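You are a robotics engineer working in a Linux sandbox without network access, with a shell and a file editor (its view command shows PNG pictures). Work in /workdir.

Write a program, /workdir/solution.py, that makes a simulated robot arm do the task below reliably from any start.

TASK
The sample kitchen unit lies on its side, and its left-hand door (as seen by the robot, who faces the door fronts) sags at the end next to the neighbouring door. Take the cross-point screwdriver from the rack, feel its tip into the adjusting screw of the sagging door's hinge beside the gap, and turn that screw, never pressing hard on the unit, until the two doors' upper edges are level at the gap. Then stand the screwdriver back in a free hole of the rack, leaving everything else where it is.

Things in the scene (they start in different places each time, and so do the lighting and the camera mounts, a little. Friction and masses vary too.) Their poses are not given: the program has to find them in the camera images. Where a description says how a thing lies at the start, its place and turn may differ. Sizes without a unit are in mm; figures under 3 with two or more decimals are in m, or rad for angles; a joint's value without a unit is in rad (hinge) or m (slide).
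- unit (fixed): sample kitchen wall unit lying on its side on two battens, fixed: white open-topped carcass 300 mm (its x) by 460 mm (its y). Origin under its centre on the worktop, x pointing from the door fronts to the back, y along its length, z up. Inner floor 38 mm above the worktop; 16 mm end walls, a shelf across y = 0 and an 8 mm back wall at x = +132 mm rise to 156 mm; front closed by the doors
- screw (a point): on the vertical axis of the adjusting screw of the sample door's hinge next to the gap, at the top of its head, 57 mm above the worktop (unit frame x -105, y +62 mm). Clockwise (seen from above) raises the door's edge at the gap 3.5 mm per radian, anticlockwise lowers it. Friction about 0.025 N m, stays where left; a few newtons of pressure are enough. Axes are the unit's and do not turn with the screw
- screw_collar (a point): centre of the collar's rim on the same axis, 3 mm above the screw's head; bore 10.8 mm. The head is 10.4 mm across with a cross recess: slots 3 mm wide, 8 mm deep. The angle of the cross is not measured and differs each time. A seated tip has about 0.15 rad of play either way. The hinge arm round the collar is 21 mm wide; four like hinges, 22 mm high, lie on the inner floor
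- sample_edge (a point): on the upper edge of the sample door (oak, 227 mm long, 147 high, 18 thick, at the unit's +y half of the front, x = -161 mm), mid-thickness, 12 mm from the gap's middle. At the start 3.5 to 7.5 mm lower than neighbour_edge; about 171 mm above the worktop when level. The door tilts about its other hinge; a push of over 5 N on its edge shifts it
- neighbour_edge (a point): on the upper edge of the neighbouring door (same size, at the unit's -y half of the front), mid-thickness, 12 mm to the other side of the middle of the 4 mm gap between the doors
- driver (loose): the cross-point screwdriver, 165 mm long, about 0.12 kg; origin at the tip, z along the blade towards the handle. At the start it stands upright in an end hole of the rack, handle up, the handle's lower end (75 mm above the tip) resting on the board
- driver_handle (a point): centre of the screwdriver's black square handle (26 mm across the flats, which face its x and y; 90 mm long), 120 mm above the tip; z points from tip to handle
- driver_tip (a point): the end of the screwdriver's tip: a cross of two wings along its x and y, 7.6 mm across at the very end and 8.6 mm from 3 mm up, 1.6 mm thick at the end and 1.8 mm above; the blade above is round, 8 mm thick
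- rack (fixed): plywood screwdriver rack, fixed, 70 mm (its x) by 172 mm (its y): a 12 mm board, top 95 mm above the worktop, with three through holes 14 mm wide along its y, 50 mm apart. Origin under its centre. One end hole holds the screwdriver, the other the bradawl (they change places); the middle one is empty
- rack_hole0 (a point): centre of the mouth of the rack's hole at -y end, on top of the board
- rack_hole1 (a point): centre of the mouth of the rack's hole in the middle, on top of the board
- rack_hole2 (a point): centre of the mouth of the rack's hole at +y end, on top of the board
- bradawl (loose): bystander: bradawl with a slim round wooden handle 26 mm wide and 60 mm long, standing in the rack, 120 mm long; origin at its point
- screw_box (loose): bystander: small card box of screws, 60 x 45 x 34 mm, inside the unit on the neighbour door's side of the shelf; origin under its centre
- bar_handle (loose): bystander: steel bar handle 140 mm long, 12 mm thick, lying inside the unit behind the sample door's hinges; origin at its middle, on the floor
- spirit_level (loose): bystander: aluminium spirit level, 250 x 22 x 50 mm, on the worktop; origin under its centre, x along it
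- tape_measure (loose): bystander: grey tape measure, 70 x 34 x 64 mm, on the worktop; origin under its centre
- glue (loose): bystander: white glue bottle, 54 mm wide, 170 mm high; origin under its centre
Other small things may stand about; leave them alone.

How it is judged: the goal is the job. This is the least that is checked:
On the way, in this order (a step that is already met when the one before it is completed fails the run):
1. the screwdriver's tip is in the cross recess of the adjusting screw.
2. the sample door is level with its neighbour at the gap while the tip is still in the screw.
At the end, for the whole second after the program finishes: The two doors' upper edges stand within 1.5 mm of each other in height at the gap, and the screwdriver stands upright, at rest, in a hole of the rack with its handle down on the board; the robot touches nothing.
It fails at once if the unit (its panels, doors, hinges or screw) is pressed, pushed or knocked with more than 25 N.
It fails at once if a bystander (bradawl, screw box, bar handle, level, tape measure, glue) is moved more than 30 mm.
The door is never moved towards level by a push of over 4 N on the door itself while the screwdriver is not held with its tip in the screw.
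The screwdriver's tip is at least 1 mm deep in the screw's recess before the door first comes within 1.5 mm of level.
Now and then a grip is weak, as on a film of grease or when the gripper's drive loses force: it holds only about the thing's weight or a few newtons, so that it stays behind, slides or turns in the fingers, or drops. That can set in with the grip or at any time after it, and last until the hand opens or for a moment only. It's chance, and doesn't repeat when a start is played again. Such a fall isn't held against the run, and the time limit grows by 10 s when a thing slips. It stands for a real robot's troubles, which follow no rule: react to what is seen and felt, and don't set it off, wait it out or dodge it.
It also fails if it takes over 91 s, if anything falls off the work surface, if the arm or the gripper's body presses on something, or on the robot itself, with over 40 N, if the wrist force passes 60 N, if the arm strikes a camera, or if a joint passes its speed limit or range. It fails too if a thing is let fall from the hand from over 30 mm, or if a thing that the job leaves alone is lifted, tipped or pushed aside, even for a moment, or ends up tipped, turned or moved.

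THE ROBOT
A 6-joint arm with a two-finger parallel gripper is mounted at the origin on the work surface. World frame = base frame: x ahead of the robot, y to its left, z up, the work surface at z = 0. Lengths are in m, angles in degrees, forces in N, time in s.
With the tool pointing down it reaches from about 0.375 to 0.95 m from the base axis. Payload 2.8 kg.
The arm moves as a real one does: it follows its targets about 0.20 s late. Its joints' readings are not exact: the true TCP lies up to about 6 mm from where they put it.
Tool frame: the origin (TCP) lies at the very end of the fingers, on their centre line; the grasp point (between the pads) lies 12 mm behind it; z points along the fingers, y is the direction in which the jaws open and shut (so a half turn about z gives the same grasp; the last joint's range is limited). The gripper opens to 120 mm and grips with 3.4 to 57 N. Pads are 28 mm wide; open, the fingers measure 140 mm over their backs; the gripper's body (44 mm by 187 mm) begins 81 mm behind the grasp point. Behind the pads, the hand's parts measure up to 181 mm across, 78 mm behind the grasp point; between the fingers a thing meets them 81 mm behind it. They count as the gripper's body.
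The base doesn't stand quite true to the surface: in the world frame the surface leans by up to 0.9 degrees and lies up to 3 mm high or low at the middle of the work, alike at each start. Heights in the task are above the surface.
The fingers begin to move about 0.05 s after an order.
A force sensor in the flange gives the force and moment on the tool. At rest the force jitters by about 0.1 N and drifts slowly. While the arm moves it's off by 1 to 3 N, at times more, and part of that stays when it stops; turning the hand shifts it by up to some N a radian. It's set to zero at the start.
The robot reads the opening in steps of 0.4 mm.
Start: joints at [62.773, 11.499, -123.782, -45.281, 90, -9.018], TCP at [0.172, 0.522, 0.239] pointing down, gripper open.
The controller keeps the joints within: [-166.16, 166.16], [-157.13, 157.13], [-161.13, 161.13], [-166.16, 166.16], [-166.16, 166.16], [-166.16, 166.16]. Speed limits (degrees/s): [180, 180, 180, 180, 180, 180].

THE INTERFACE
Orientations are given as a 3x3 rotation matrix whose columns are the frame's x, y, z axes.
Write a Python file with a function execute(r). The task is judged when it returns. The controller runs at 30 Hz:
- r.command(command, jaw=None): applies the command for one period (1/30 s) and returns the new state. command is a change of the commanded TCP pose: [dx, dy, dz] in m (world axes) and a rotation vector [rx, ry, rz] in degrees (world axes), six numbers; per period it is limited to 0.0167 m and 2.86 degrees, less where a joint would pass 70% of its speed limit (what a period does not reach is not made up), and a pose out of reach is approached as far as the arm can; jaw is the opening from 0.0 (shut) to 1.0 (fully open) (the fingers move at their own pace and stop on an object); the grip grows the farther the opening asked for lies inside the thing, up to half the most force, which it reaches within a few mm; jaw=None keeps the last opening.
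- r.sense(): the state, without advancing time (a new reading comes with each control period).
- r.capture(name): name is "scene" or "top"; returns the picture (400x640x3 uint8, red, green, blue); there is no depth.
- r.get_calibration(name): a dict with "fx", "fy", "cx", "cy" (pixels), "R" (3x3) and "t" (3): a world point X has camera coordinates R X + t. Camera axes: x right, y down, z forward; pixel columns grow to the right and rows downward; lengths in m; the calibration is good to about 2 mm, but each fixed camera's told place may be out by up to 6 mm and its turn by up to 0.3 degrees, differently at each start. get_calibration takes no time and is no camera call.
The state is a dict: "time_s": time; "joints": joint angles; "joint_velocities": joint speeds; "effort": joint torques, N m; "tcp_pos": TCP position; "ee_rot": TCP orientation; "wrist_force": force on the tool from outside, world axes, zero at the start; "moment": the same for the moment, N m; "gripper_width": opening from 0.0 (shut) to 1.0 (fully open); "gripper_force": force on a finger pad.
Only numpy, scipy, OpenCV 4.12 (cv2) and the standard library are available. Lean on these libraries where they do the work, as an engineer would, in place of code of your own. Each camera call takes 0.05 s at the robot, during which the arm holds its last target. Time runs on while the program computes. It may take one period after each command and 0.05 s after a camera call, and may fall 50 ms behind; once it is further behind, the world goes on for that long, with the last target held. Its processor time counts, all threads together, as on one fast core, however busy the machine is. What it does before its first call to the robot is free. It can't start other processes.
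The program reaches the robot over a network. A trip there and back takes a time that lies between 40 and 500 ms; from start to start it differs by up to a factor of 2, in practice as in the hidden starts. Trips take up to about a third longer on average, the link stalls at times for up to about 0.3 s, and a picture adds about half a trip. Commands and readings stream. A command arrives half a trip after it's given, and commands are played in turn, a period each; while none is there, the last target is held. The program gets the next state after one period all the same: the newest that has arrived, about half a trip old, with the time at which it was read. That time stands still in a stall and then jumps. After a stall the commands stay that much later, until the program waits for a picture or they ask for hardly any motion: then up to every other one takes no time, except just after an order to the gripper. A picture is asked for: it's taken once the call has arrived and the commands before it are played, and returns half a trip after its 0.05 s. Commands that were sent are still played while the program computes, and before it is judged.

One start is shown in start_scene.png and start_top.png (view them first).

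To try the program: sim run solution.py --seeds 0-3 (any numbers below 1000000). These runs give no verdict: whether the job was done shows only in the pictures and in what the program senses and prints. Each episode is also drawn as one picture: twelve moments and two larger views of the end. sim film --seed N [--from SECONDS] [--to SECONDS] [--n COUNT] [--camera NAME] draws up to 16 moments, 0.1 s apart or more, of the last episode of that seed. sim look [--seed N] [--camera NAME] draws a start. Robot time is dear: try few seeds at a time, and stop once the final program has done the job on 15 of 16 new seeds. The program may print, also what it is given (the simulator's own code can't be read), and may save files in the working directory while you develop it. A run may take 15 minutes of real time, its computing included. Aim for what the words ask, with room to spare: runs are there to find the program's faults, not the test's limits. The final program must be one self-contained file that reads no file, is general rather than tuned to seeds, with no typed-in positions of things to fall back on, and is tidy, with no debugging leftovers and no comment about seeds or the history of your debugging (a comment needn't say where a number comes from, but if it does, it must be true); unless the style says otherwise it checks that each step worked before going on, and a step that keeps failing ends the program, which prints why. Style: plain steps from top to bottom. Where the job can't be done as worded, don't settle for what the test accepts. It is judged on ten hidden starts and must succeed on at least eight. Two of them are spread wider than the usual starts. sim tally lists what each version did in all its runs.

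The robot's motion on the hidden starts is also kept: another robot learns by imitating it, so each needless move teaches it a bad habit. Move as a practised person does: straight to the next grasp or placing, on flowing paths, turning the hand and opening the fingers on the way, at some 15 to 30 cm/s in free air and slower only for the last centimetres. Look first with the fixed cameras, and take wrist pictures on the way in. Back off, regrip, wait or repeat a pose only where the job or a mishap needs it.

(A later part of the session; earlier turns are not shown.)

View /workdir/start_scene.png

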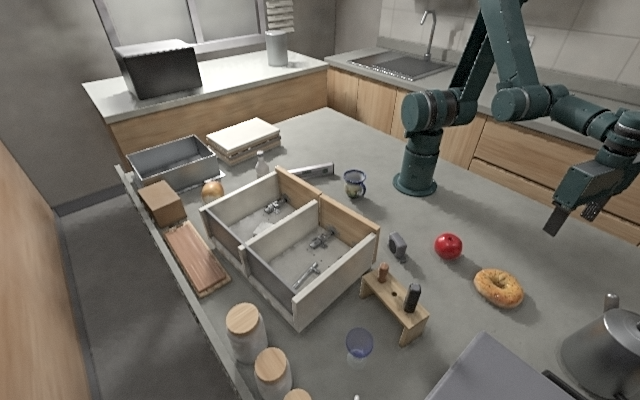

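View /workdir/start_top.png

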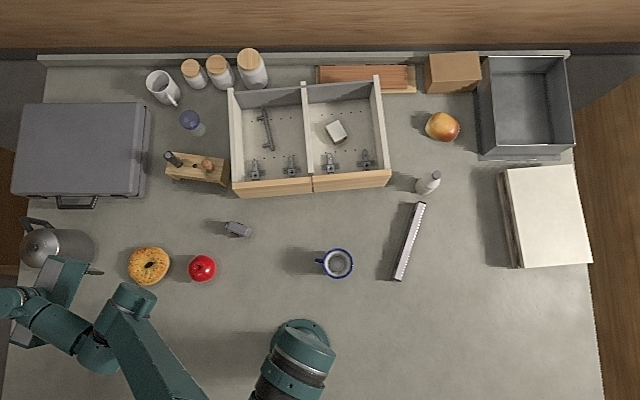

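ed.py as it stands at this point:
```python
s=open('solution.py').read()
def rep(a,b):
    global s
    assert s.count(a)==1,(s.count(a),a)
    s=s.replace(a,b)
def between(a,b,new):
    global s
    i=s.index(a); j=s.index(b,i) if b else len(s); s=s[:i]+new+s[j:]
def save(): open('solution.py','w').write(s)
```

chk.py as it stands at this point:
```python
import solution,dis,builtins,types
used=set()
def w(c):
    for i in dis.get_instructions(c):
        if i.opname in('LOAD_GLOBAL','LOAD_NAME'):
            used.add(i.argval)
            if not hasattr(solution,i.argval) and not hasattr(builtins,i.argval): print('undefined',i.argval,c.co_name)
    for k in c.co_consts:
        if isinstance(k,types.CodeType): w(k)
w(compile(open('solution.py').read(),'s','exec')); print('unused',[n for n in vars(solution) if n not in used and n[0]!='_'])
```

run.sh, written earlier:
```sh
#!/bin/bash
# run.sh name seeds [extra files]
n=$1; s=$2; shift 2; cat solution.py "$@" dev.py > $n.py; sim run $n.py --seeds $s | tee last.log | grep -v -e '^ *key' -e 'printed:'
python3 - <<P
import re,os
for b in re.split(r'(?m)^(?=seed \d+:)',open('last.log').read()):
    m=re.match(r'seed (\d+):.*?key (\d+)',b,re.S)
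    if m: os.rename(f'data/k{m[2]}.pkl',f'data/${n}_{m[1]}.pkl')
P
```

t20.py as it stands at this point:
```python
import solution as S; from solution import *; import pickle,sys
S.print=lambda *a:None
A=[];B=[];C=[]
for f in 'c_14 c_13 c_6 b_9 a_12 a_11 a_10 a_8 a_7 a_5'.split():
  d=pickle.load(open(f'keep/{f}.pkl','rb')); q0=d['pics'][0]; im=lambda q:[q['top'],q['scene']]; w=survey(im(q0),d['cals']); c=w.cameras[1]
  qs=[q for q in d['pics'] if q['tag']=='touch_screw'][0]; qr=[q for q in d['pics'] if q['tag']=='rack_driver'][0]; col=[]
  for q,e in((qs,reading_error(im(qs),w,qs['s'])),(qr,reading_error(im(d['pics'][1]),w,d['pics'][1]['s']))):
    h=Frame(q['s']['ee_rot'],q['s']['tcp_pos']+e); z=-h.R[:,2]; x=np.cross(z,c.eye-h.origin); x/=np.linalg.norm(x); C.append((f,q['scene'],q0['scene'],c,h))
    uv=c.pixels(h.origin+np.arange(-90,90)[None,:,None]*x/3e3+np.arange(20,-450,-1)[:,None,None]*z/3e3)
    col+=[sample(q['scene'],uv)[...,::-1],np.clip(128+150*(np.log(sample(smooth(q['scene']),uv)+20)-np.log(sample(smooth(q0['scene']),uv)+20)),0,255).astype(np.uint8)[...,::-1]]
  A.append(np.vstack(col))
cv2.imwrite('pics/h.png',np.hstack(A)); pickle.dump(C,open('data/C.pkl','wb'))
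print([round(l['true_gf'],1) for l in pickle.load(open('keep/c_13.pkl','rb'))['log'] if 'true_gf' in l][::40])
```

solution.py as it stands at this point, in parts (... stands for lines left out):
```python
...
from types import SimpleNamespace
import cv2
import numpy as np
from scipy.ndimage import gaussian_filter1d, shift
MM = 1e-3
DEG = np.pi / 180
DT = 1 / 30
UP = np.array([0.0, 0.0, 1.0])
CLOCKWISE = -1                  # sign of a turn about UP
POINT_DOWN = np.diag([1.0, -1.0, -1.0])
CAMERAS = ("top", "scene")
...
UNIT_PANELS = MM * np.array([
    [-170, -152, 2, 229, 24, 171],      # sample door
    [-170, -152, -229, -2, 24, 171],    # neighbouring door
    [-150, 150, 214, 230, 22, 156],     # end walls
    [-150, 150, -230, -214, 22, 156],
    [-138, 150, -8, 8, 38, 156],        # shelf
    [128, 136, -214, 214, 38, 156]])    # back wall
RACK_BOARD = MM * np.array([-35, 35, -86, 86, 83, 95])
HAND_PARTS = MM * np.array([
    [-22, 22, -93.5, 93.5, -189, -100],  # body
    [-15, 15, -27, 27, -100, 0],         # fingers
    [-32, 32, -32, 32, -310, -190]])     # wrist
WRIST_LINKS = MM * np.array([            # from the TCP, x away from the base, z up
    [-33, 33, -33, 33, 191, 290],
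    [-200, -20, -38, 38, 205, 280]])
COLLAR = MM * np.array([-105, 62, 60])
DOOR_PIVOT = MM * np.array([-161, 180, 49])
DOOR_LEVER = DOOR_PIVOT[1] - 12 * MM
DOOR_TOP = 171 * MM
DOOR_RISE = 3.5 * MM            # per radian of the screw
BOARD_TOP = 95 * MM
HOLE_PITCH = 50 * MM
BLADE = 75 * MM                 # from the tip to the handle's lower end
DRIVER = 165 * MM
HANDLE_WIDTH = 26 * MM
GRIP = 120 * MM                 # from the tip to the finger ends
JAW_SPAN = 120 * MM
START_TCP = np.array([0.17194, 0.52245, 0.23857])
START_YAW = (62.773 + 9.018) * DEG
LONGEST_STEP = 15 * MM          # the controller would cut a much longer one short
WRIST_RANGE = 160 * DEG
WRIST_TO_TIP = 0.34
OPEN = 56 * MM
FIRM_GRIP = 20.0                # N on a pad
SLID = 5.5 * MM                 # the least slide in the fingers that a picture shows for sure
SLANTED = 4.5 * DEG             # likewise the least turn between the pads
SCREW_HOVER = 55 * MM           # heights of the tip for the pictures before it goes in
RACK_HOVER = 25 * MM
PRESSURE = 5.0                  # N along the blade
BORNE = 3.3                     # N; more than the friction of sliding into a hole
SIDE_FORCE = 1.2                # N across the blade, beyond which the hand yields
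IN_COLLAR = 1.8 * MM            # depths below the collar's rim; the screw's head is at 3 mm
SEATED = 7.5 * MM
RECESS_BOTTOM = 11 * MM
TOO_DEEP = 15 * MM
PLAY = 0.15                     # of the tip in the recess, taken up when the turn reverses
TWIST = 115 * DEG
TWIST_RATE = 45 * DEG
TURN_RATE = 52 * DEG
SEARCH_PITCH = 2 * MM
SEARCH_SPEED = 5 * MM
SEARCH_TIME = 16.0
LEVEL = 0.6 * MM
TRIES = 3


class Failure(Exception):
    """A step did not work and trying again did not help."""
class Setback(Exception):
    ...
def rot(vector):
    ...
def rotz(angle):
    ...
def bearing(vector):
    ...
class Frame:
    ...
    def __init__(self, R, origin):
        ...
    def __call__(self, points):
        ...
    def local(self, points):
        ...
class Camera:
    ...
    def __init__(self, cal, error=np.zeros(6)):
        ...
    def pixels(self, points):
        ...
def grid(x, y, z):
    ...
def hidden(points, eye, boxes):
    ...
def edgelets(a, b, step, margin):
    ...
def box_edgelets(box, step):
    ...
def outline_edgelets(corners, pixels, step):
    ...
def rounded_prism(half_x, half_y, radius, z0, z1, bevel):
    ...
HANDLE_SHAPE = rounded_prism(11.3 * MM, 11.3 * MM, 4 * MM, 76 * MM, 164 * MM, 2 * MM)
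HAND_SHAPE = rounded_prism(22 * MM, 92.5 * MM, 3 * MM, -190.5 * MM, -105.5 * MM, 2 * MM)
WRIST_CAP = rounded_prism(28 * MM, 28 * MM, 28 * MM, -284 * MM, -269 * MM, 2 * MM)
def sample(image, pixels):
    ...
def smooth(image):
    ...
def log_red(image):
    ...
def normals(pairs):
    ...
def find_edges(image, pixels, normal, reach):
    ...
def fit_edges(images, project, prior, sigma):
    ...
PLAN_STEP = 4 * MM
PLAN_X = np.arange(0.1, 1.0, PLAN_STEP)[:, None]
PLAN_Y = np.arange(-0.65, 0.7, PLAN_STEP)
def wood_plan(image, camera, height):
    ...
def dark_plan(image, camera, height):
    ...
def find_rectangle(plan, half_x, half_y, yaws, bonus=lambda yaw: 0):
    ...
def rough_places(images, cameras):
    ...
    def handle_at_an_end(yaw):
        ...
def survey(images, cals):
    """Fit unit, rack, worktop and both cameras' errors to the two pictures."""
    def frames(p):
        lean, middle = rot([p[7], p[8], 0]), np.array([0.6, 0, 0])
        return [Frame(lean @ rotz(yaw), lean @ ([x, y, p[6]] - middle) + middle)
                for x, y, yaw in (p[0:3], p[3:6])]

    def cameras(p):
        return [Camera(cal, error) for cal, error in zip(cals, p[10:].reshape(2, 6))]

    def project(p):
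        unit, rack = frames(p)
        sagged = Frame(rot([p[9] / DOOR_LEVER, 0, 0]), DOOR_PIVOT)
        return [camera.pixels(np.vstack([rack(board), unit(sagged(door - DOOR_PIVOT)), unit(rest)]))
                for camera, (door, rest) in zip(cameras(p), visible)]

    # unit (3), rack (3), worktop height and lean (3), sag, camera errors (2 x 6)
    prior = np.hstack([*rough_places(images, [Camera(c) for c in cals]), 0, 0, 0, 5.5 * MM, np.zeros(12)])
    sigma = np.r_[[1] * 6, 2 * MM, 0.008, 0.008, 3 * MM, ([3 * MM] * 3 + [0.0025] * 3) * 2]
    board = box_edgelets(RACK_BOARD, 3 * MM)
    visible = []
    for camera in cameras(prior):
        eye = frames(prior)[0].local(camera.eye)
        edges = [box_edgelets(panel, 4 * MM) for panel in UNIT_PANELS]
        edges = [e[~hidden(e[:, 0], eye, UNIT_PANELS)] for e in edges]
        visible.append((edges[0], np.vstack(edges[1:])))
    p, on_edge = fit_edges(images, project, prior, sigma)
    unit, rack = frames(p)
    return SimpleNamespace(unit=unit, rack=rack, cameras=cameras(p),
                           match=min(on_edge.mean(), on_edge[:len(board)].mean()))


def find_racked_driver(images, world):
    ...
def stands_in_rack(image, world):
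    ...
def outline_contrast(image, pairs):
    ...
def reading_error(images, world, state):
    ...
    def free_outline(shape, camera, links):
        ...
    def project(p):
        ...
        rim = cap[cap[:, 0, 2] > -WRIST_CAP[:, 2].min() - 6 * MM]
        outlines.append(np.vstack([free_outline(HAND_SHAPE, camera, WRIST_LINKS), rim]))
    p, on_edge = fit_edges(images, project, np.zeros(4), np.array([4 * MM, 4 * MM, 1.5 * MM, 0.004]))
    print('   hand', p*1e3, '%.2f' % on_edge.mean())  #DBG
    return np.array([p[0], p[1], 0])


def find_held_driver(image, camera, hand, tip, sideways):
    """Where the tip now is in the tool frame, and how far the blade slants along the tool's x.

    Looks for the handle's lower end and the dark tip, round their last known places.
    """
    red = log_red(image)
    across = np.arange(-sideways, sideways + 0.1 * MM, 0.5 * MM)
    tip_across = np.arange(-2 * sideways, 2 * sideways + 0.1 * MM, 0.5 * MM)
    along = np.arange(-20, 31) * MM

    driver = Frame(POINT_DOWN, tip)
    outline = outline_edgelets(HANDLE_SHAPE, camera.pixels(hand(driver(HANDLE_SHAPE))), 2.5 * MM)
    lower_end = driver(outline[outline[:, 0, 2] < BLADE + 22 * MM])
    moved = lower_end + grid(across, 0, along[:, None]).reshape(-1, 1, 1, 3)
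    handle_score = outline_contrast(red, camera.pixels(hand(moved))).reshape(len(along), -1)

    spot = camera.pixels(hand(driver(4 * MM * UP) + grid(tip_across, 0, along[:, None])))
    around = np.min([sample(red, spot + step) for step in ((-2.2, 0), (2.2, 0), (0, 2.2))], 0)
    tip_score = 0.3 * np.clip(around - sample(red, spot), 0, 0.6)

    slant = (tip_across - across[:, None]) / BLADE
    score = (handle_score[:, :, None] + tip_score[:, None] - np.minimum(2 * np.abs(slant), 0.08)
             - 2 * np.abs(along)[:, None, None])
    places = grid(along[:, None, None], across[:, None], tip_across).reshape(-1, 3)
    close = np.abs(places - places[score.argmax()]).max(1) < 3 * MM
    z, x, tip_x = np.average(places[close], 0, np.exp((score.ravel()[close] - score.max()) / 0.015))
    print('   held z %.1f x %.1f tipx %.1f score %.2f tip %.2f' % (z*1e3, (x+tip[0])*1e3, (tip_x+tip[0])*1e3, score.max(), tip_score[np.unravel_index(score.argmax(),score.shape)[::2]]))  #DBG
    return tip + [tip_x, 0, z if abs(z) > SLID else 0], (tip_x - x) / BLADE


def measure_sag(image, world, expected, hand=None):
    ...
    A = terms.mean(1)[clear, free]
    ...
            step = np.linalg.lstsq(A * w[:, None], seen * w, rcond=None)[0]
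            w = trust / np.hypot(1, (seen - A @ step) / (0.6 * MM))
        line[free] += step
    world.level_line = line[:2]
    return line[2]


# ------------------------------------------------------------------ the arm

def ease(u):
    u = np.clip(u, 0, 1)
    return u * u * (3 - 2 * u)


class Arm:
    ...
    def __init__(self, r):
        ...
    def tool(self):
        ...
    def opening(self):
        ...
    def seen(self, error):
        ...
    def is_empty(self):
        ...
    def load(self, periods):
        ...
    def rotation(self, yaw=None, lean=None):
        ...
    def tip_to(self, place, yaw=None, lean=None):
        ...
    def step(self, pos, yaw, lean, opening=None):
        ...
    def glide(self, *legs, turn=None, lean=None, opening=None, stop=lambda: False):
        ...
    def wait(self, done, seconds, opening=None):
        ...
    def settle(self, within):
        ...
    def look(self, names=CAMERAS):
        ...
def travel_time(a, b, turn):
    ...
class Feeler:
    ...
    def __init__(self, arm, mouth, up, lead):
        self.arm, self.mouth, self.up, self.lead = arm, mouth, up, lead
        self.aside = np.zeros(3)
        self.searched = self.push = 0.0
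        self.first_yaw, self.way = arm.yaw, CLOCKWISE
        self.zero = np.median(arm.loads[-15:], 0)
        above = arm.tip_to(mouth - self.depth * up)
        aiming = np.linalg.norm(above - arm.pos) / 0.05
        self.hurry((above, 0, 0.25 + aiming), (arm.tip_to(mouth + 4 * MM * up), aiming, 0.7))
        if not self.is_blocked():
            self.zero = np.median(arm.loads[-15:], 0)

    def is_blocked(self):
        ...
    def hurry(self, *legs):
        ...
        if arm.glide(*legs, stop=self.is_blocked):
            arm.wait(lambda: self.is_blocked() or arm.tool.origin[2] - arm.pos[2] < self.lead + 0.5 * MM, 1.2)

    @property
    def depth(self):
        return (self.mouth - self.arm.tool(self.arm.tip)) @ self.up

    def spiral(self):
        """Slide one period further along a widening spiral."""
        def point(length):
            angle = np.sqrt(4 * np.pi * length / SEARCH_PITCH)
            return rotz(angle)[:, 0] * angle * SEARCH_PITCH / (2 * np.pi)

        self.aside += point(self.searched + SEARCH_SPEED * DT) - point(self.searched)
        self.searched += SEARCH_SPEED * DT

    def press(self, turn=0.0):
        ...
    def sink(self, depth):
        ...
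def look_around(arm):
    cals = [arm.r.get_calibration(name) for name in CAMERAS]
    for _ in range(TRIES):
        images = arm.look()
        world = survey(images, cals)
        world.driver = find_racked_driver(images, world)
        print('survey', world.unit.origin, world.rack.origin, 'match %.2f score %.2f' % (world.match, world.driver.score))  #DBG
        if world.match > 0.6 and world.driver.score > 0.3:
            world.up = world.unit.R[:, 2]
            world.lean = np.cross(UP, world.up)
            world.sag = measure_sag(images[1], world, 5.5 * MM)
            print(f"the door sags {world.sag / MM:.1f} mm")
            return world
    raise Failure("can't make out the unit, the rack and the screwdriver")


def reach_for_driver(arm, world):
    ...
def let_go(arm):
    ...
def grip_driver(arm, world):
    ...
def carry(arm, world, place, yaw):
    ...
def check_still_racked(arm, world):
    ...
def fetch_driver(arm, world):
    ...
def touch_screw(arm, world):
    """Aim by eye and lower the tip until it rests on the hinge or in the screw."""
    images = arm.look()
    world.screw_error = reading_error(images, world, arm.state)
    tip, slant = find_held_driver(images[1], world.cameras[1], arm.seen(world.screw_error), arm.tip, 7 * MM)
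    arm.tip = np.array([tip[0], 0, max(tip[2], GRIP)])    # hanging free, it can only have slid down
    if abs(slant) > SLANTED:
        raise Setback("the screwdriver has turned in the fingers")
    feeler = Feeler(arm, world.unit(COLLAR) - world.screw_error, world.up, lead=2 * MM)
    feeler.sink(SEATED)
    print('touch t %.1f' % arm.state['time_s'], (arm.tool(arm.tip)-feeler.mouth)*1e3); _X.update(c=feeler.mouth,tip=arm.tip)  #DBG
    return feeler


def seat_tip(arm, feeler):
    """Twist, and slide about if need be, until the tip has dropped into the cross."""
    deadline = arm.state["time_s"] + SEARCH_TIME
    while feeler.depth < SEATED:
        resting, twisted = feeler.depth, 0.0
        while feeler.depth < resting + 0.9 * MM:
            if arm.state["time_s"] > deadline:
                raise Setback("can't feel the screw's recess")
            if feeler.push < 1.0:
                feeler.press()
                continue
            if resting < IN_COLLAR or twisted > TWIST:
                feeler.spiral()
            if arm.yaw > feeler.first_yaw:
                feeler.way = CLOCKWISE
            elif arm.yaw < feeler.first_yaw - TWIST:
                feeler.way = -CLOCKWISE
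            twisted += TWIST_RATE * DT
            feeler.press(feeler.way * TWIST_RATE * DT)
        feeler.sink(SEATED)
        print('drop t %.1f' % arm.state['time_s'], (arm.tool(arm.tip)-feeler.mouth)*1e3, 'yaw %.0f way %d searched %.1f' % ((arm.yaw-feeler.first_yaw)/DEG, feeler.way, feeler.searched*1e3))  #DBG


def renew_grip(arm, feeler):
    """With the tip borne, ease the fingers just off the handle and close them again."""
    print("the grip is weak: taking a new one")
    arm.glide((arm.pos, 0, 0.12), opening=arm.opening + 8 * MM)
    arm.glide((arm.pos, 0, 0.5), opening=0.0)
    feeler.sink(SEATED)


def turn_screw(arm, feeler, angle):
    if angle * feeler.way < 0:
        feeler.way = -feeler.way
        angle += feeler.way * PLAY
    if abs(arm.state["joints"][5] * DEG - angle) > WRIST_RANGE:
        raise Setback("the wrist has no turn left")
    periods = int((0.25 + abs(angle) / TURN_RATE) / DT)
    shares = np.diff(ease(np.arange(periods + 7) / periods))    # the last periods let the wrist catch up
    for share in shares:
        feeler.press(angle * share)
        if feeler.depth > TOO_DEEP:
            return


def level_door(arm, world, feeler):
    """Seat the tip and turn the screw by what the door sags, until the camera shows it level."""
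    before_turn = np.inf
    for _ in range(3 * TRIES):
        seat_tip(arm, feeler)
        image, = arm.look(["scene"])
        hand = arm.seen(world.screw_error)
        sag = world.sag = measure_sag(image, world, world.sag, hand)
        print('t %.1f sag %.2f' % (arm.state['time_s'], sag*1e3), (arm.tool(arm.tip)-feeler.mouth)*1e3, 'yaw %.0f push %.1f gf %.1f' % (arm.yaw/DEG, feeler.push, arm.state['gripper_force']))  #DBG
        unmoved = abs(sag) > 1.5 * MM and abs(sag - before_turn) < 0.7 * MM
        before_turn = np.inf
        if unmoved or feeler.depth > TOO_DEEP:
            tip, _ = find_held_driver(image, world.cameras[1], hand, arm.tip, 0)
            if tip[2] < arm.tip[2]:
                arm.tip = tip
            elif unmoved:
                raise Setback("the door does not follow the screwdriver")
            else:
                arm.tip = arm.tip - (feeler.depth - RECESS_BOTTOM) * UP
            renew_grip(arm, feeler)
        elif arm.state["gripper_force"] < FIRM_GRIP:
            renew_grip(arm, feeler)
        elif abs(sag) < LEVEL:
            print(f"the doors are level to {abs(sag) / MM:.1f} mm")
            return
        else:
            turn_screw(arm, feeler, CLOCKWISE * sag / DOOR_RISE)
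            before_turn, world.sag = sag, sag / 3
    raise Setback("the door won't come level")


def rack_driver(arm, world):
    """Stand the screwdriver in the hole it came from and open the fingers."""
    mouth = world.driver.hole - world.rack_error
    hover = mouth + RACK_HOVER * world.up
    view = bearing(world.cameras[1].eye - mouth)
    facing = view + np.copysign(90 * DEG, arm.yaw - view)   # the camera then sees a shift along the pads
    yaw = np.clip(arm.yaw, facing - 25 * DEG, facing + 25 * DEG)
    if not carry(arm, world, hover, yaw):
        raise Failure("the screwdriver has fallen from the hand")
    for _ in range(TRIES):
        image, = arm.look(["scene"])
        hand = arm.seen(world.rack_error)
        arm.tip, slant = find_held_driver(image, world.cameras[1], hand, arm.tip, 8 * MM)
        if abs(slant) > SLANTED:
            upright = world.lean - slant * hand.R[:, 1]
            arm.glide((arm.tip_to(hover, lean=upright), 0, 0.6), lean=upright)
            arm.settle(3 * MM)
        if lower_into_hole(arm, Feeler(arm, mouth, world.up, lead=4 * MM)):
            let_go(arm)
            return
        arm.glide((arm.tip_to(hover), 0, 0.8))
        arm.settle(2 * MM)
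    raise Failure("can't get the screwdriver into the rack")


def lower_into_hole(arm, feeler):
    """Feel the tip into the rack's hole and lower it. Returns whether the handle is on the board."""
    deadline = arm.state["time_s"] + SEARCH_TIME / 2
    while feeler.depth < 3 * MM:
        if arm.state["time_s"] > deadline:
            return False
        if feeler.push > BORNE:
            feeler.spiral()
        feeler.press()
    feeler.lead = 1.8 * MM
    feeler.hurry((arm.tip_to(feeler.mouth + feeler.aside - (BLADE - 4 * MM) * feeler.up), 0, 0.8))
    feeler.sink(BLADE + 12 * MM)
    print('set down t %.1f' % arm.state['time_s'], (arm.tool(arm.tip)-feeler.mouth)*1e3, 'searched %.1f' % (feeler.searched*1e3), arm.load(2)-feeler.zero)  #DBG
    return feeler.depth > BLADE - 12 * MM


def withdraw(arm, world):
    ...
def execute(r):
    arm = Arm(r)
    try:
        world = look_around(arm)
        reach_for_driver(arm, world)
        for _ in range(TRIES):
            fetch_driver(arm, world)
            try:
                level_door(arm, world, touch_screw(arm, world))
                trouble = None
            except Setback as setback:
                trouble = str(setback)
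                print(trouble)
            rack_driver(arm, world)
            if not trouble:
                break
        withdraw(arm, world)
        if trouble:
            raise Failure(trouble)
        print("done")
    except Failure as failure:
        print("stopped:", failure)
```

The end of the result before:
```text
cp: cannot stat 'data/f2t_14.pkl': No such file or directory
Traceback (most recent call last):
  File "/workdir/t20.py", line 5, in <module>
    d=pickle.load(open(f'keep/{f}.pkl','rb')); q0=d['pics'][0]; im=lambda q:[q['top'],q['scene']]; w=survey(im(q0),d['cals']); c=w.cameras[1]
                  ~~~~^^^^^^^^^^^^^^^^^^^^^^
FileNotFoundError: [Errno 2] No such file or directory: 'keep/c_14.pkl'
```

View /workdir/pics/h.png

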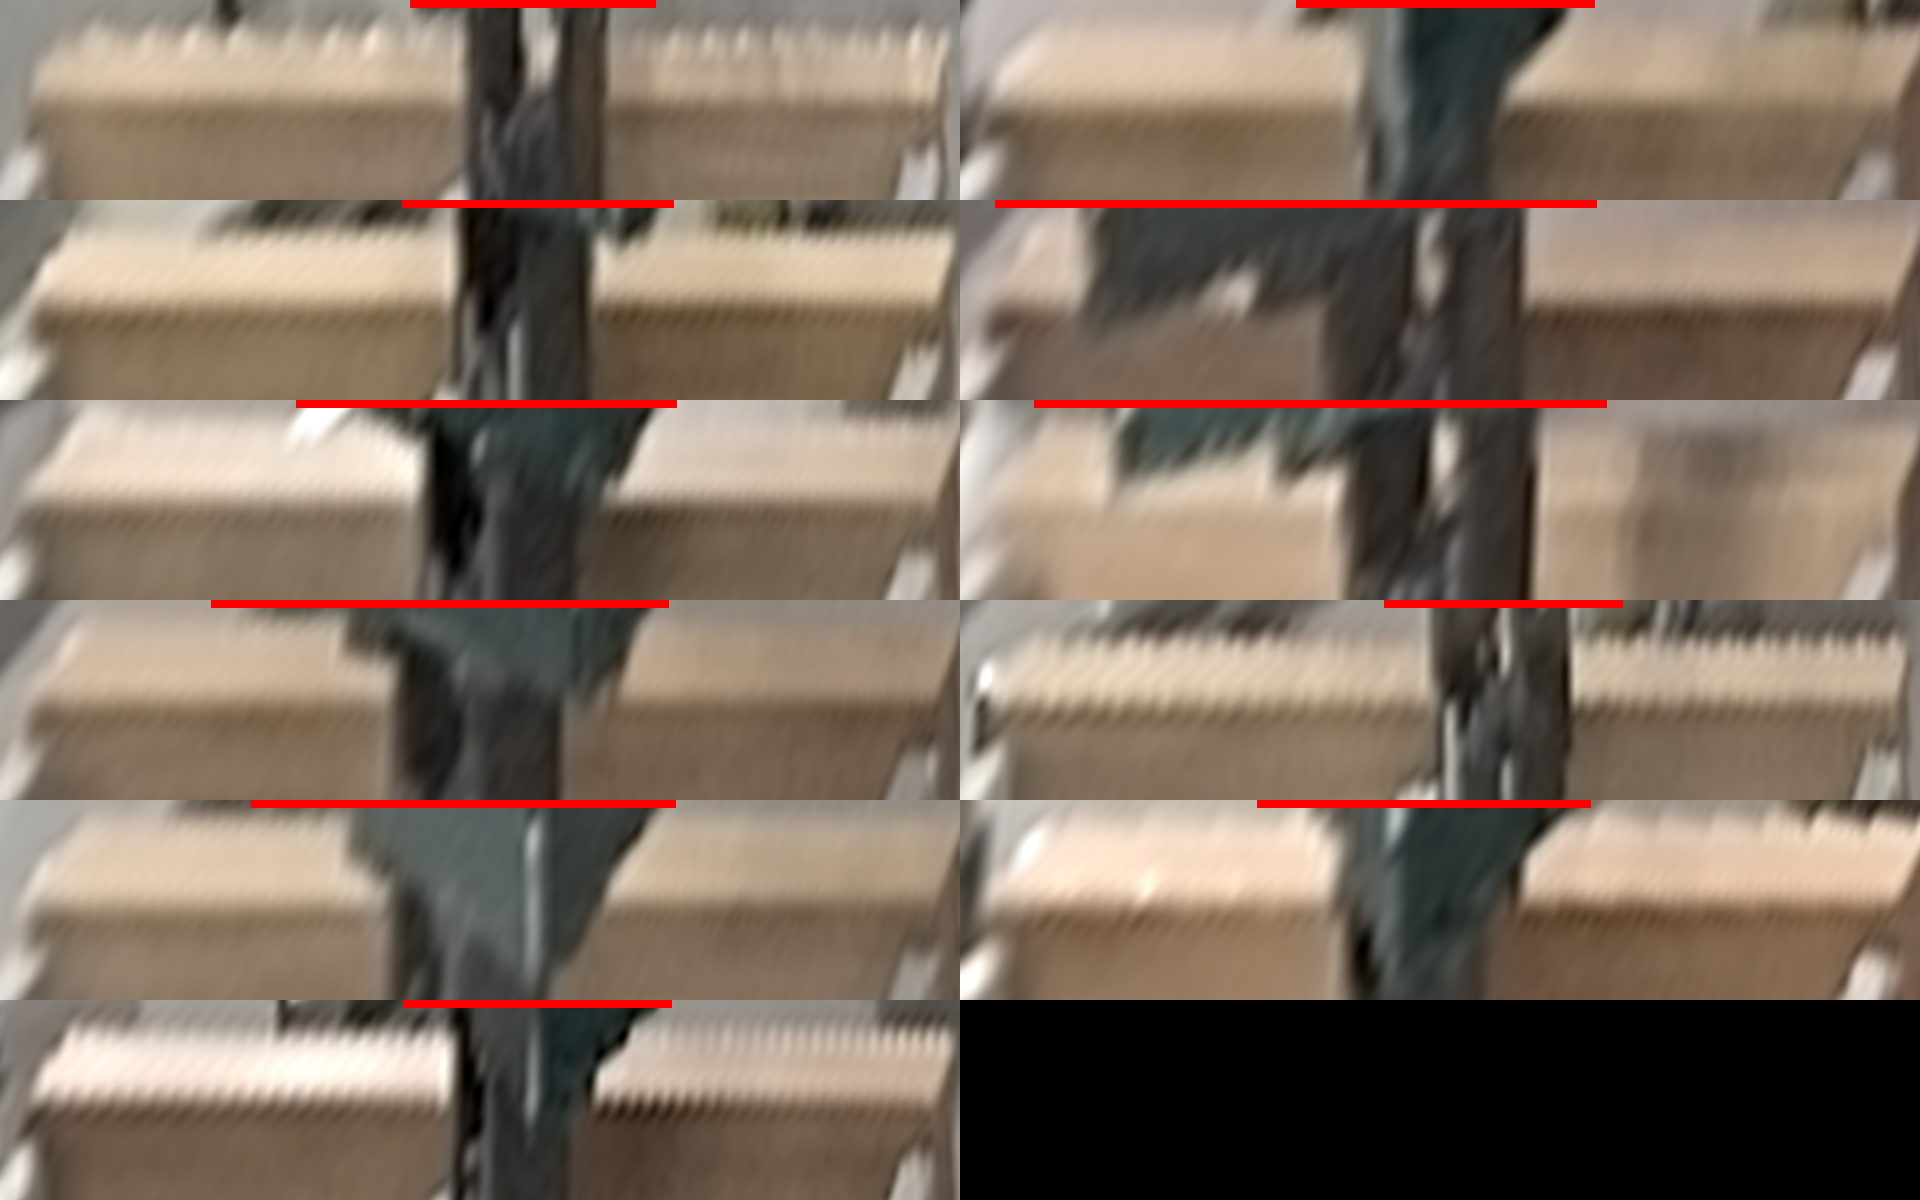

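```bash
cd /workdir; cat > f4.py <<'E'

_gd=grip_driver
def grip_driver(arm,world):
    t=world.driver.tip; world.driver.tip=t+(0 if hasattr(arm,'inj') else .013)*UP; _gd(arm,world); world.driver.tip=t; arm.inj=1
E
cat > f5.py <<'E'

def touch_screw(arm,world):
    arm.look(); raise Failure('picture only')
E
./run.sh f4t 14 f4.py f5.py >/dev/null; cp data/f4t_14.pkl keep/c_14.pkl; sed -i "s/qr=\[q for q in d\['pics'\] if q\['tag'\]=='rack_driver'\]\[0\]/qr=([q for q in d['pics'] if q['tag']=='rack_driver']+[qs])[0]/" t20.py; python3 t20.py
```

View /workdir/pics/h.png

```text
[28.4, 5.0, 5.0, 2.9, 10.9, 5.6, 7.1, 7.0, 7.1, 7.1, 7.1, 7.1]
```

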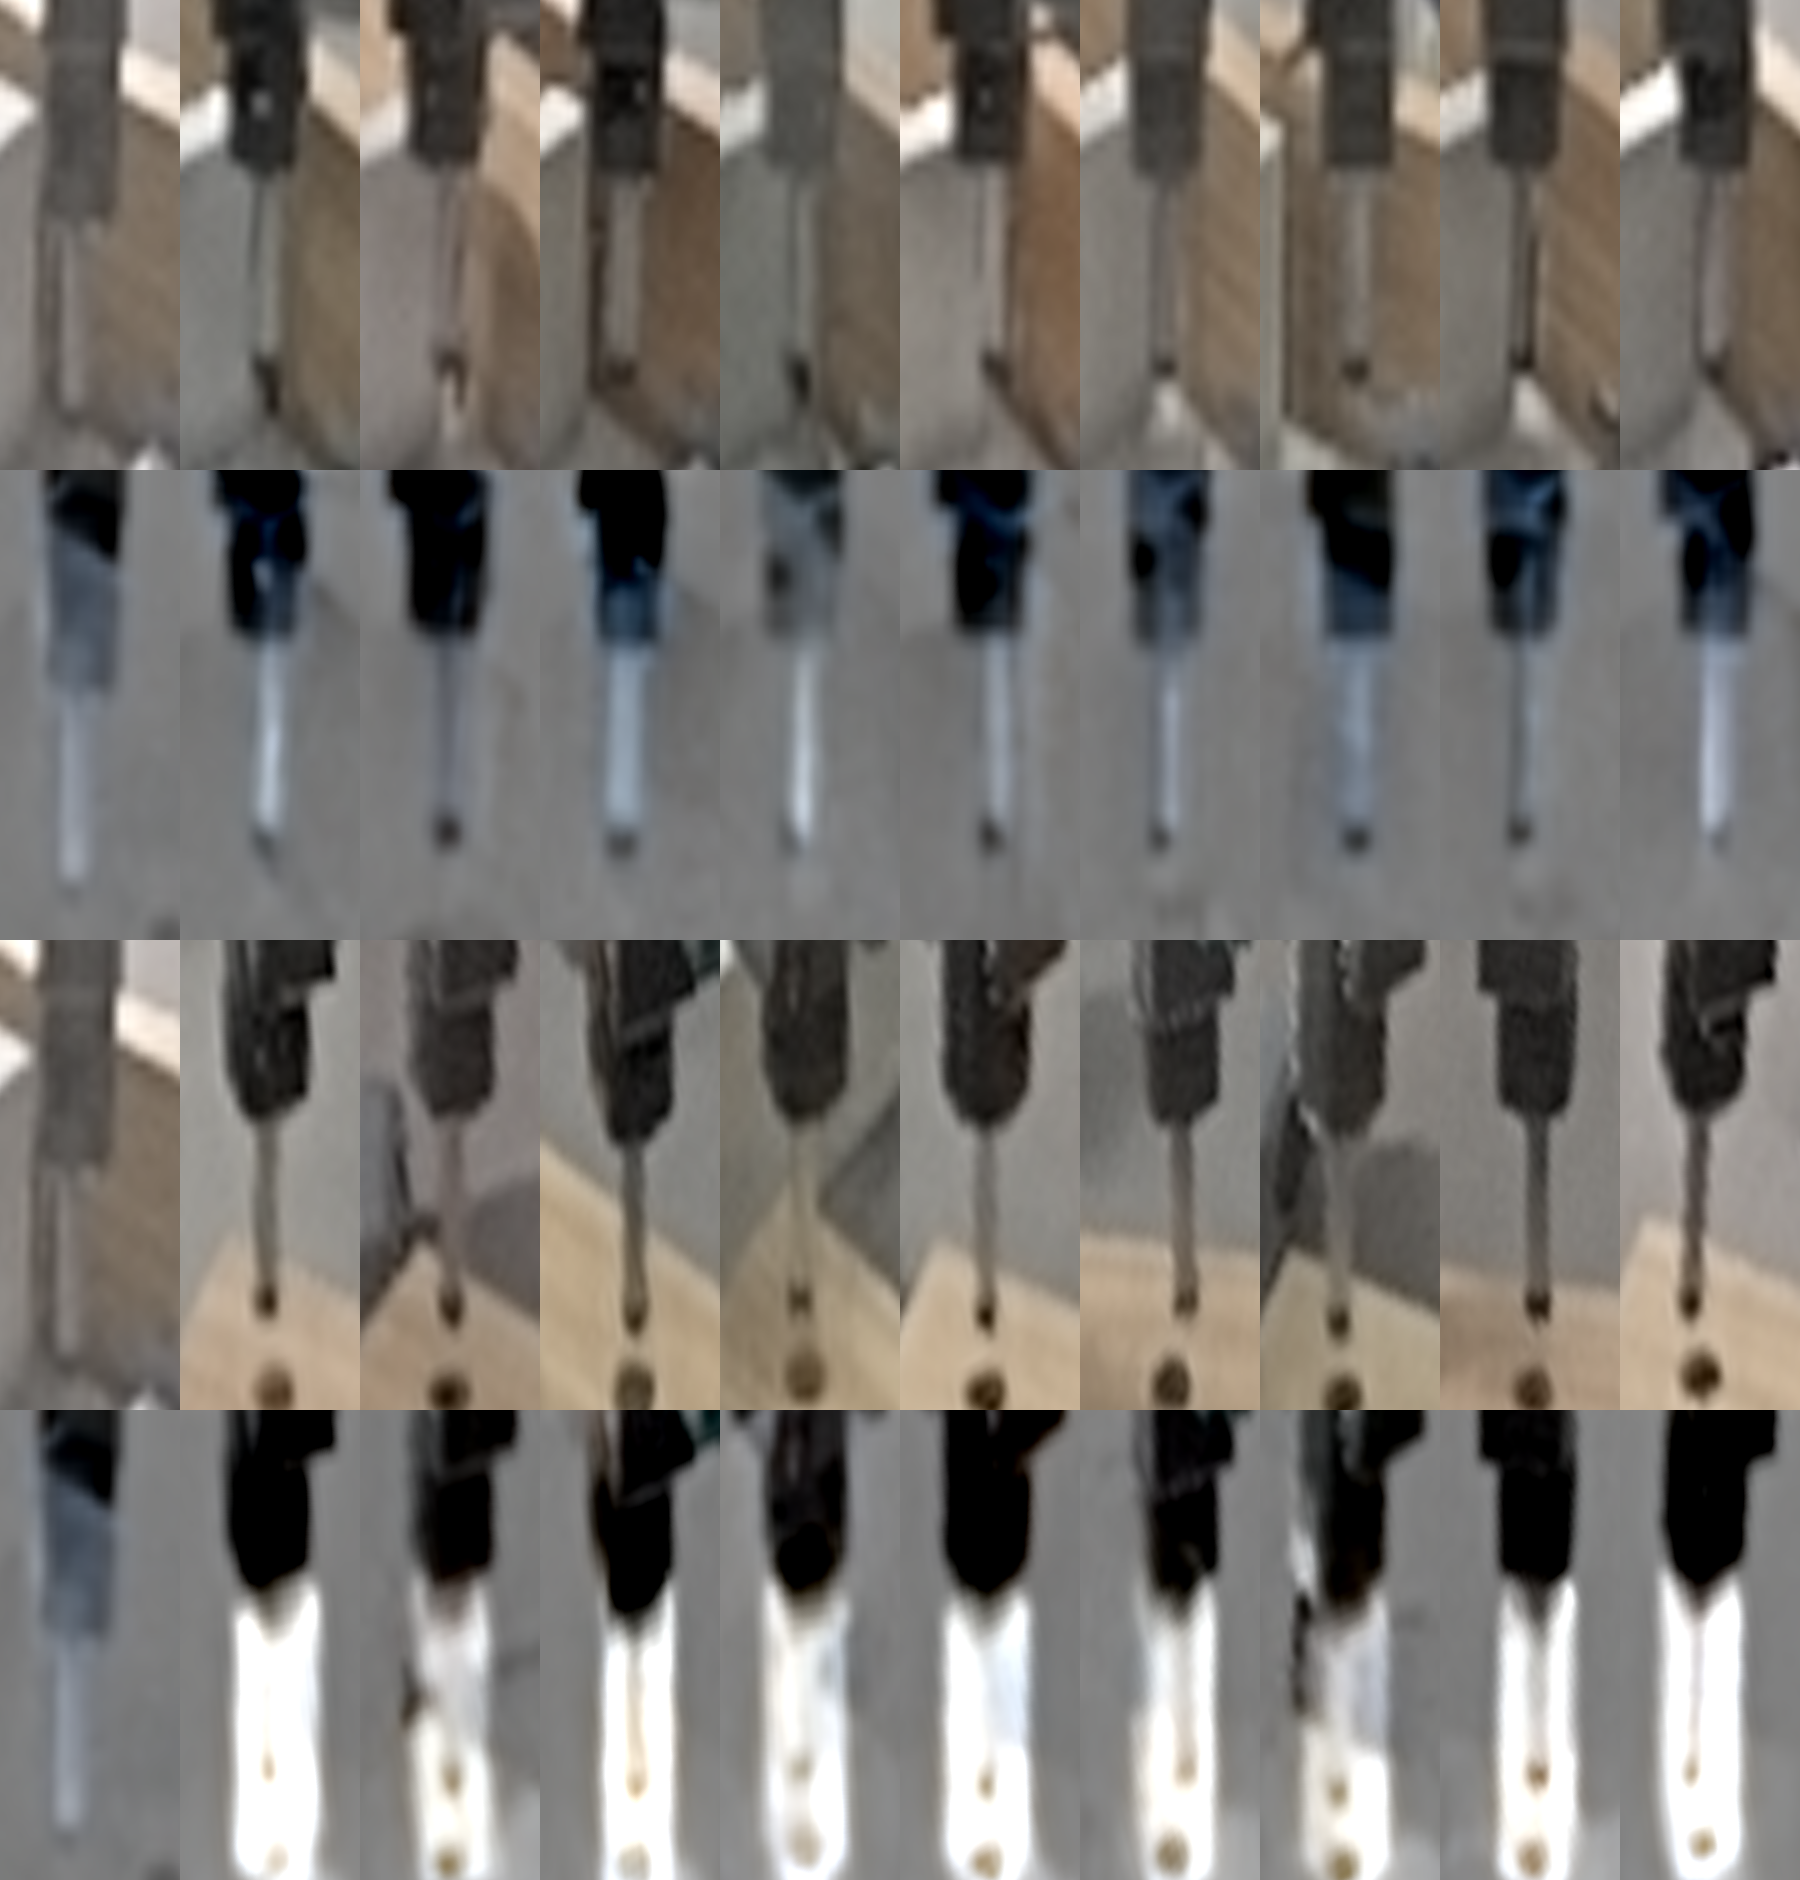

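```bash
cd /workdir; python3 - <<'E'
from ed import *
between("def find_held_driver","# ------------------------------------------------------------------ the arm",'''def find_held_driver(red, camera, hand, tip, sideways):
    """Where the tip now is in the tool frame, and how far the blade slants along the tool's x.

    Looks for the handle's lower end and the dark tip, round their last known places.
    """
    across = np.arange(-sideways, sideways + 0.1 * MM, 0.5 * MM)
    tip_across = np.arange(-2 * sideways, 2 * sideways + 0.1 * MM, 0.5 * MM)
    along = np.arange(-20, 36) * MM
    driver = Frame(POINT_DOWN, tip)

    def contrast(part):
        moved = driver(part) + grid(across, 0, along[:, None]).reshape(-1, 1, 1, 3)
        return outline_contrast(red, camera.pixels(hand(moved))).reshape(len(along), -1)

    outline = outline_edgelets(HANDLE_SHAPE, camera.pixels(hand(driver(HANDLE_SHAPE))), 2.5 * MM)
    height = outline[:, 0, 2] - BLADE
    sides = contrast(outline[(height > 4 * MM) & (height < 22 * MM)])
    sides -= sides.max(1, keepdims=True)    # they tell nothing of the length
    handle_score = contrast(outline[height < 4 * MM]) + sides

    spot = camera.pixels(hand(driver(4 * MM * UP) + grid(tip_across, 0, along[:, None])))
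    lighter = [sample(red, spot + step) - sample(red, spot) for step in ((-2.2, 0), (2.2, 0), (0, -2.2), (0, 2.2))]
    tip_score = 0.25 * np.clip(np.min(lighter, 0) + np.mean(lighter, 0), 0, 1)

    slant = (tip_across - across[:, None]) / BLADE
    score = (handle_score[:, :, None] + tip_score[:, None] - np.minimum(2 * np.abs(slant), 0.08)
             - 2 * np.abs(along)[:, None, None])
    places = grid(along[:, None, None], across[:, None], tip_across).reshape(-1, 3)
    close = np.abs(places - places[score.argmax()]).max(1) < 3 * MM
    z, x, tip_x = np.average(places[close], 0, np.exp((score.ravel()[close] - score.max()) / 0.015))
    print('   held z %.1f x %.1f tipx %.1f score %.2f tip %.2f' % (z*1e3, (x+tip[0])*1e3, (tip_x+tip[0])*1e3, score.max(), tip_score[np.unravel_index(score.argmax(),score.shape)[::2]]))  #DBG
    return tip + [tip_x, 0, z if abs(z) > SLID else 0], (tip_x - x) / BLADE


class DoorEdge:
    """One long edge of the doors' top faces, as the scene camera shows it.

    The first picture, with the hand out of the way, fixes the line that the edge
    follows when the doors are level, and how much it scatters about that line.
    """

    Y = np.r_[-214:-14, 14:214].reshape(-1, 10) * MM
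    TERMS = grid(1.0, Y, (Y > 0) * (Y - DOOR_PIVOT[1]) / DOOR_LEVER)    # height, slope, sag

    def __init__(self, image, world, x, colour, blur):
        """colour is the mix of red, green and blue that grows across the edge, upwards."""
        self.unit, self.camera = world.unit, world.cameras[1]
        self.x, self.colour, self.blur = x, np.float32(colour), blur
        self.line = np.array([0, 0, USUAL_SAG])
        self.scatter = self.fit(image, slice(None), slice(None))

    def fit(self, image, pieces, free):
        step = 0.25 * MM
        rise = np.arange(-56, 57) * step
        y, terms = self.Y[pieces], self.TERMS[pieces]
        A = terms.mean(1)[:, free]
        mixed = image @ self.colour
        for _ in range(3):
            z = DOOR_TOP + (terms @ self.line).reshape(-1, 1) + rise
            strip = sample(mixed, self.camera.pixels(self.unit(grid(self.x, y.reshape(-1, 1), z))))
            slope = gaussian_filter1d(strip.reshape(*y.shape, -1).mean(1), self.blur / step, order=1)
            slope *= np.abs(rise) < 7 * MM
            peak = slope.max(1) + 1e-6
            crest = np.maximum(slope - 0.6 * peak[:, None], 0)
            seen = crest @ rise / (crest.sum(1) + 1e-9)
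            w = trust = np.minimum(peak / np.median(peak), 1)
            for _ in range(8):
                change = np.linalg.lstsq(A * w[:, None], seen * w, rcond=None)[0]
                w = trust / np.hypot(1, (seen - A @ change) / (0.6 * MM))
            self.line[free] += change
        return np.median(np.abs(seen - A @ change))

    def follow(self, image, hand):
        """Refit the sag alone, on the pieces of the edge that the hand leaves in view."""
        middles = hand.local(self.unit(grid(self.x, self.Y.mean(1), DOOR_TOP)))
        clear = ~hidden(middles, hand.local(self.camera.eye), HAND_PARTS + np.tile([-7, 7], 3) * MM)
        self.line[2] /= 2
        self.fit(image, clear, slice(2, 3))


def door_edges(image, world):
    """The edge from the inner face to the brighter top, and that from oak to what lies behind."""
    front, back = UNIT_PANELS[0, :2]
    return [DoorEdge(image, world, back, (0.3, 0.59, 0.11), 2 * MM),
            DoorEdge(image, world, front, (-1, 0, 1), 2.5 * MM)]


def door_sag(edges):
    """How far the sample door hangs below its neighbour at the gap."""
    print('   edges', ['%.2f (%.2f)' % (e.line[2]*1e3, e.scatter*1e3) for e in edges])  #DBG
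    return np.average([e.line[2] for e in edges], weights=[e.scatter ** -2 for e in edges])


''')
rep("0, 0, 0, 5.5 * MM,","0, 0, 0, USUAL_SAG,")
rep("BOARD_TOP = ","USUAL_SAG = 5.5 * MM            # where the fits start from\nBOARD_TOP = ")
rep('''            world.sag = measure_sag(images[1], world, 5.5 * MM)
            print(f"the door sags {world.sag / MM:.1f} mm")''','''            world.backdrop = log_red(images[1])
            world.edges = door_edges(images[1], world)
            print(f"the door sags {door_sag(world.edges) / MM:.1f} mm")''')
rep("    tip, slant = find_held_driver(images[1], world.cameras[1], arm.seen(world.screw_error), arm.tip, 7 * MM)","    tip, slant = find_held_driver(log_red(images[1]) - world.backdrop, world.cameras[1],\n                                  arm.seen(world.screw_error), arm.tip, 7 * MM)")
rep("arm.tip, slant = find_held_driver(image,","arm.tip, slant = find_held_driver(log_red(image),")
rep('''tip=arm.tip)  #DBG
''','''tip=arm.tip)  #DBG
    if feeler.depth < -2.5 * MM:
        feeler.take_depth_as(1.5 * MM)      # it can rest no higher than the collar's rim
''')
rep("    def spiral(self):",'''    def take_depth_as(self, depth):
        """Correct the tool's length, after a slide in the fingers, by what touch has shown."""
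        self.arm.tip = self.arm.tip + (depth - self.depth) * UP

    def spiral(self):''')
between("def seat_tip","def renew_grip",'''def seat_tip(arm, feeler):
    """Twist, and slide about if need be, until the tip drops into the cross or one sweep is over."""
    if feeler.depth >= SEATED:
        return
    feeler.way = CLOCKWISE if arm.yaw > feeler.first_yaw - TWIST / 2 else -CLOCKWISE
    resting = feeler.depth
    for _ in range(int(TWIST / TWIST_RATE / DT)):
        if resting < IN_COLLAR or feeler.sweeps:
            feeler.spiral()
        feeler.press(feeler.way * TWIST_RATE * DT)
        if feeler.push < 1.0 or feeler.depth > resting + 0.9 * MM:
            feeler.sink(SEATED)
            resting = feeler.depth
            print('drop t %.1f' % arm.state['time_s'], (arm.tool(arm.tip)-feeler.mouth)*1e3, 'yaw %.0f way %d searched %.1f' % ((arm.yaw-feeler.first_yaw)/DEG, feeler.way, feeler.searched*1e3))  #DBG
            if resting >= SEATED:
                return
    feeler.sweeps += 1


''')
rep("self.first_yaw, self.way = arm.yaw, CLOCKWISE","self.first_yaw, self.way, self.sweeps = arm.yaw, CLOCKWISE, 0")
between("    before_turn = np.inf\n    for","def rack_driver",'''    turned = 0.0
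    for _ in range(SWEEPS + 2 * TRIES):
        seat_tip(arm, feeler)
        before = door_sag(world.edges)
        image, = arm.look(["scene"])
        hand = arm.seen(world.screw_error)
        for edge in world.edges:
            edge.follow(image, hand)
        sag = door_sag(world.edges)
        print('t %.1f sag %.2f' % (arm.state['time_s'], sag*1e3), (arm.tool(arm.tip)-feeler.mouth)*1e3, 'yaw %.0f push %.1f gf %.1f' % (arm.yaw/DEG, feeler.push, arm.state['gripper_force']))  #DBG
        in_vain = abs(turned) * DOOR_RISE > 2.5 * MM and abs(sag - before) < 1 * MM
        turned = 0.0
        if feeler.depth < SEATED and abs(sag - before) > 1.8 * MM:
            feeler.take_depth_as(RECESS_BOTTOM)     # the door follows, so the tip is in

        if in_vain or feeler.depth > TOO_DEEP:
            tip, _ = find_held_driver(log_red(image) - world.backdrop, world.cameras[1], hand, arm.tip, 0)
            if tip[2] < arm.tip[2]:
                arm.tip = tip
            else:
                feeler.take_depth_as(IN_COLLAR if in_vain else RECESS_BOTTOM)
            if arm.tip[2] < GRIP - 25 * MM:
                raise Setback("the screwdriver has slid too far up in the fingers")
            renew_grip(arm, feeler)
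        elif arm.state["gripper_force"] < FIRM_GRIP:
            renew_grip(arm, feeler)
        elif feeler.depth < SEATED:
            if feeler.sweeps >= SWEEPS:
                raise Setback("can't feel the screw's recess")
        elif abs(sag) > LEVEL:
            turned = turn_screw(arm, feeler, CLOCKWISE * sag / DOOR_RISE)
        else:
            print(f"the doors are level to {abs(sag) / MM:.1f} mm")
            return
    raise Setback("the door won't come level")


''')
rep('''def turn_screw(arm, feeler, angle):
''','''def turn_screw(arm, feeler, angle):
    """Returns how far the hand has turned: it stops if the screwdriver sinks in the fingers."""
    start = arm.yaw
''')
rep('''        if feeler.depth > TOO_DEEP:
            return
''','''        if feeler.depth > TOO_DEEP:
            break
    return arm.yaw - start
''')
rep("SEARCH_TIME = 16.0","SEARCH_TIME = 8.0               # s, for the rack's hole\nSWEEPS = 6                      # twists to and fro, for the screw")
rep("SEARCH_TIME / 2","SEARCH_TIME")
save()
E
python3 chk.py; cat > t21.py <<'E'
from solution import *; import pickle
for i,(f,im,bg,c,h) in enumerate(pickle.load(open('data/C.pkl','rb'))):
    print(f,end=''); find_held_driver(log_red(im)-(1-i%2)*log_red(bg),c,h,GRIP*UP,.007)
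E
python3 t21.py | paste - -
cat > t22.py <<'E'
import solution as S; from solution import *; import pickle,sys
S.print=lambda *a:None
for f in sys.argv[1:]:
  d=pickle.load(open(f,'rb')); q=d['pics'][0]; im=lambda q:[q['top'],q['scene']]; w=survey(im(q),d['cals']); E=door_edges(q['scene'],w); bg=log_red(q['scene']); q=d['pics'][2]; e=reading_error(im(q),w,q['s'])
  fm=lambda E:'%5.2f %5.2f =%5.2f'%(E[0].line[2]*1e3,E[1].line[2]*1e3,door_sag(E)*1e3); o=[f[5:].ljust(9),'(%.2f %.2f)'%(E[0].scatter*1e3,E[1].scatter*1e3),fm(E),'END',fm(door_edges(d['pics'][-1]['scene'],w))]
  for q in [q for q in d['pics'] if q['tag']=='level_door'][-2:]:
    h=Frame(q['s']['ee_rot'],q['s']['tcp_pos']+e); [x.follow(q['scene'],h) for x in E]; S.SLID=0; o+=['|',fm(E),'z%4.1f'%((find_held_driver(log_red(q['scene'])-bg,w.cameras[1],h,d['tip'],0)[0][2]-GRIP)*1e3)]
  print(*o)
E
python3 t22.py keep/a_{1,2,3,4,5,6,7,8,10,11,12}.pkl keep/b_9.pkl keep/c_{6,13}.pkl
```

```text
undefined Y DoorEdge
undefined Y DoorEdge
undefined Y DoorEdge
undefined _X touch_screw
unused ['execute']
c_14   held z 14.3 x -2.2 tipx -2.1 score 0.13 tip 0.00	c_14   held z 17.3 x -4.3 tipx -4.2 score 0.13 tip 0.01
c_13   held z -0.2 x -2.3 tipx -2.5 score 0.40 tip 0.11	c_13   held z -3.3 x 1.1 tipx 1.2 score 0.65 tip 0.20
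c_6   held z -2.8 x -1.0 tipx -0.9 score 0.57 tip 0.21	c_6   held z -0.9 x -0.9 tipx -0.5 score 0.59 tip 0.21
b_9   held z 0.4 x -0.7 tipx -1.2 score 0.34 tip 0.09	b_9   held z 2.7 x -0.8 tipx -1.0 score 0.56 tip 0.18
a_12   held z -0.0 x -2.3 tipx -7.9 score 0.14 tip 0.10	a_12   held z 0.6 x -4.0 tipx -4.1 score 0.56 tip 0.15
a_11   held z -2.2 x -0.4 tipx -0.4 score 0.50 tip 0.17	a_11   held z -0.5 x 2.0 tipx 2.2 score 0.70 tip 0.25
a_10   held z -0.2 x -1.5 tipx -2.7 score 0.27 tip 0.14	a_10   held z -1.1 x -3.8 tipx -4.7 score 0.49 tip 0.17
a_8   held z -1.1 x 2.5 tipx 2.3 score 0.44 tip 0.16	a_8   held z 0.8 x 3.1 tipx 4.3 score 0.50 tip 0.24
a_7   held z -2.6 x -2.1 tipx -2.8 score 0.41 tip 0.14	a_7   held z -2.0 x -2.4 tipx -2.5 score 0.65 tip 0.25
a_5   held z -2.2 x 2.2 tipx 2.8 score 0.32 tip 0.04	a_5   held z -6.2 x 2.2 tipx 7.7 score 0.60 tip 0.25
a_1.pkl   (0.13 0.13)  5.65  6.09 = 5.87 END  0.53  1.23 = 0.98 |  5.58  6.32 = 5.94 z-1.2 |  0.44  0.71 = 0.57 z-1.1
a_2.pkl   (0.13 0.25)  5.63  6.47 = 5.80 END -0.53  0.76 = 0.07 |  5.13  5.07 = 5.12 z 0.4 | -0.38  0.49 =-0.20 z-1.1
a_3.pkl   (0.09 0.28)  6.50  6.90 = 6.53 END -0.20  1.07 = 0.10 |  2.78  3.72 = 2.86 z-1.3 | -0.34 -2.61 =-0.55 z-3.3
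a_4.pkl   (0.07 0.19)  4.75  5.43 = 4.83 END  0.39  1.76 = 0.48 | -0.50  0.96 =-0.33 z-1.7 |  0.20  0.65 = 0.25 z-3.4
a_5.pkl   (0.11 0.28)  6.82  8.08 = 7.00 END -0.04  3.01 = 0.55 |  0.47  4.14 = 0.99 z-4.9 |  0.48  3.63 = 0.93 z-7.7
a_6.pkl   (0.27 0.23)  3.67  3.50 = 3.57 END  0.58  1.68 = 1.22 |  2.83  2.75 = 2.78 z-6.3 |  0.24  1.36 = 0.89 z-4.2
a_7.pkl   (0.15 0.14)  5.75  6.64 = 6.25 END  0.18  1.41 = 0.81 |  5.23  5.38 = 5.31 z-3.8 | -0.28  1.01 = 0.45 z-3.0
a_8.pkl   (0.11 0.28)  4.42  4.02 = 4.37 END  0.09 -0.04 = 0.07 |  4.36  3.19 = 4.20 z-0.2 | -0.43 -0.41 =-0.43 z 0.1
a_10.pkl  (0.15 0.13)  5.15  5.31 = 5.25 END -0.52  0.24 =-0.21 |  5.47  4.80 = 5.07 z-0.1 | -0.13 -0.03 =-0.07 z 0.1
a_11.pkl  (0.16 0.14)  6.52  5.79 = 6.09 END -0.40  0.08 =-0.21 |  6.74  4.67 = 5.53 z-1.7 | -0.38 -0.05 =-0.19 z-1.4
a_12.pkl  (0.12 0.46)  5.27  5.30 = 5.27 END -1.51 -1.46 =-1.51 |  5.39  5.86 = 5.42 z-1.1 |  0.25  2.05 = 0.37 z 0.3
b_9.pkl   (0.12 0.33)  5.61  6.28 = 5.69 END -0.59  0.73 =-0.06 |  0.59  0.92 = 0.63 z 0.3 | -0.29 -0.88 =-0.36 z 1.2
c_6.pkl   (0.27 0.23)  3.67  3.50 = 3.57 END -0.35  1.40 = 0.57 |  3.73  2.98 = 3.30 z-3.8 | -1.03 -0.65 =-0.81 z-3.1
c_13.pkl  (0.21 0.29)  6.68  7.22 = 6.87 END -0.65  1.31 =-0.03 |  7.20  6.20 = 6.85 z-0.9 |  0.17  0.39 = 0.24 z-15.8
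```

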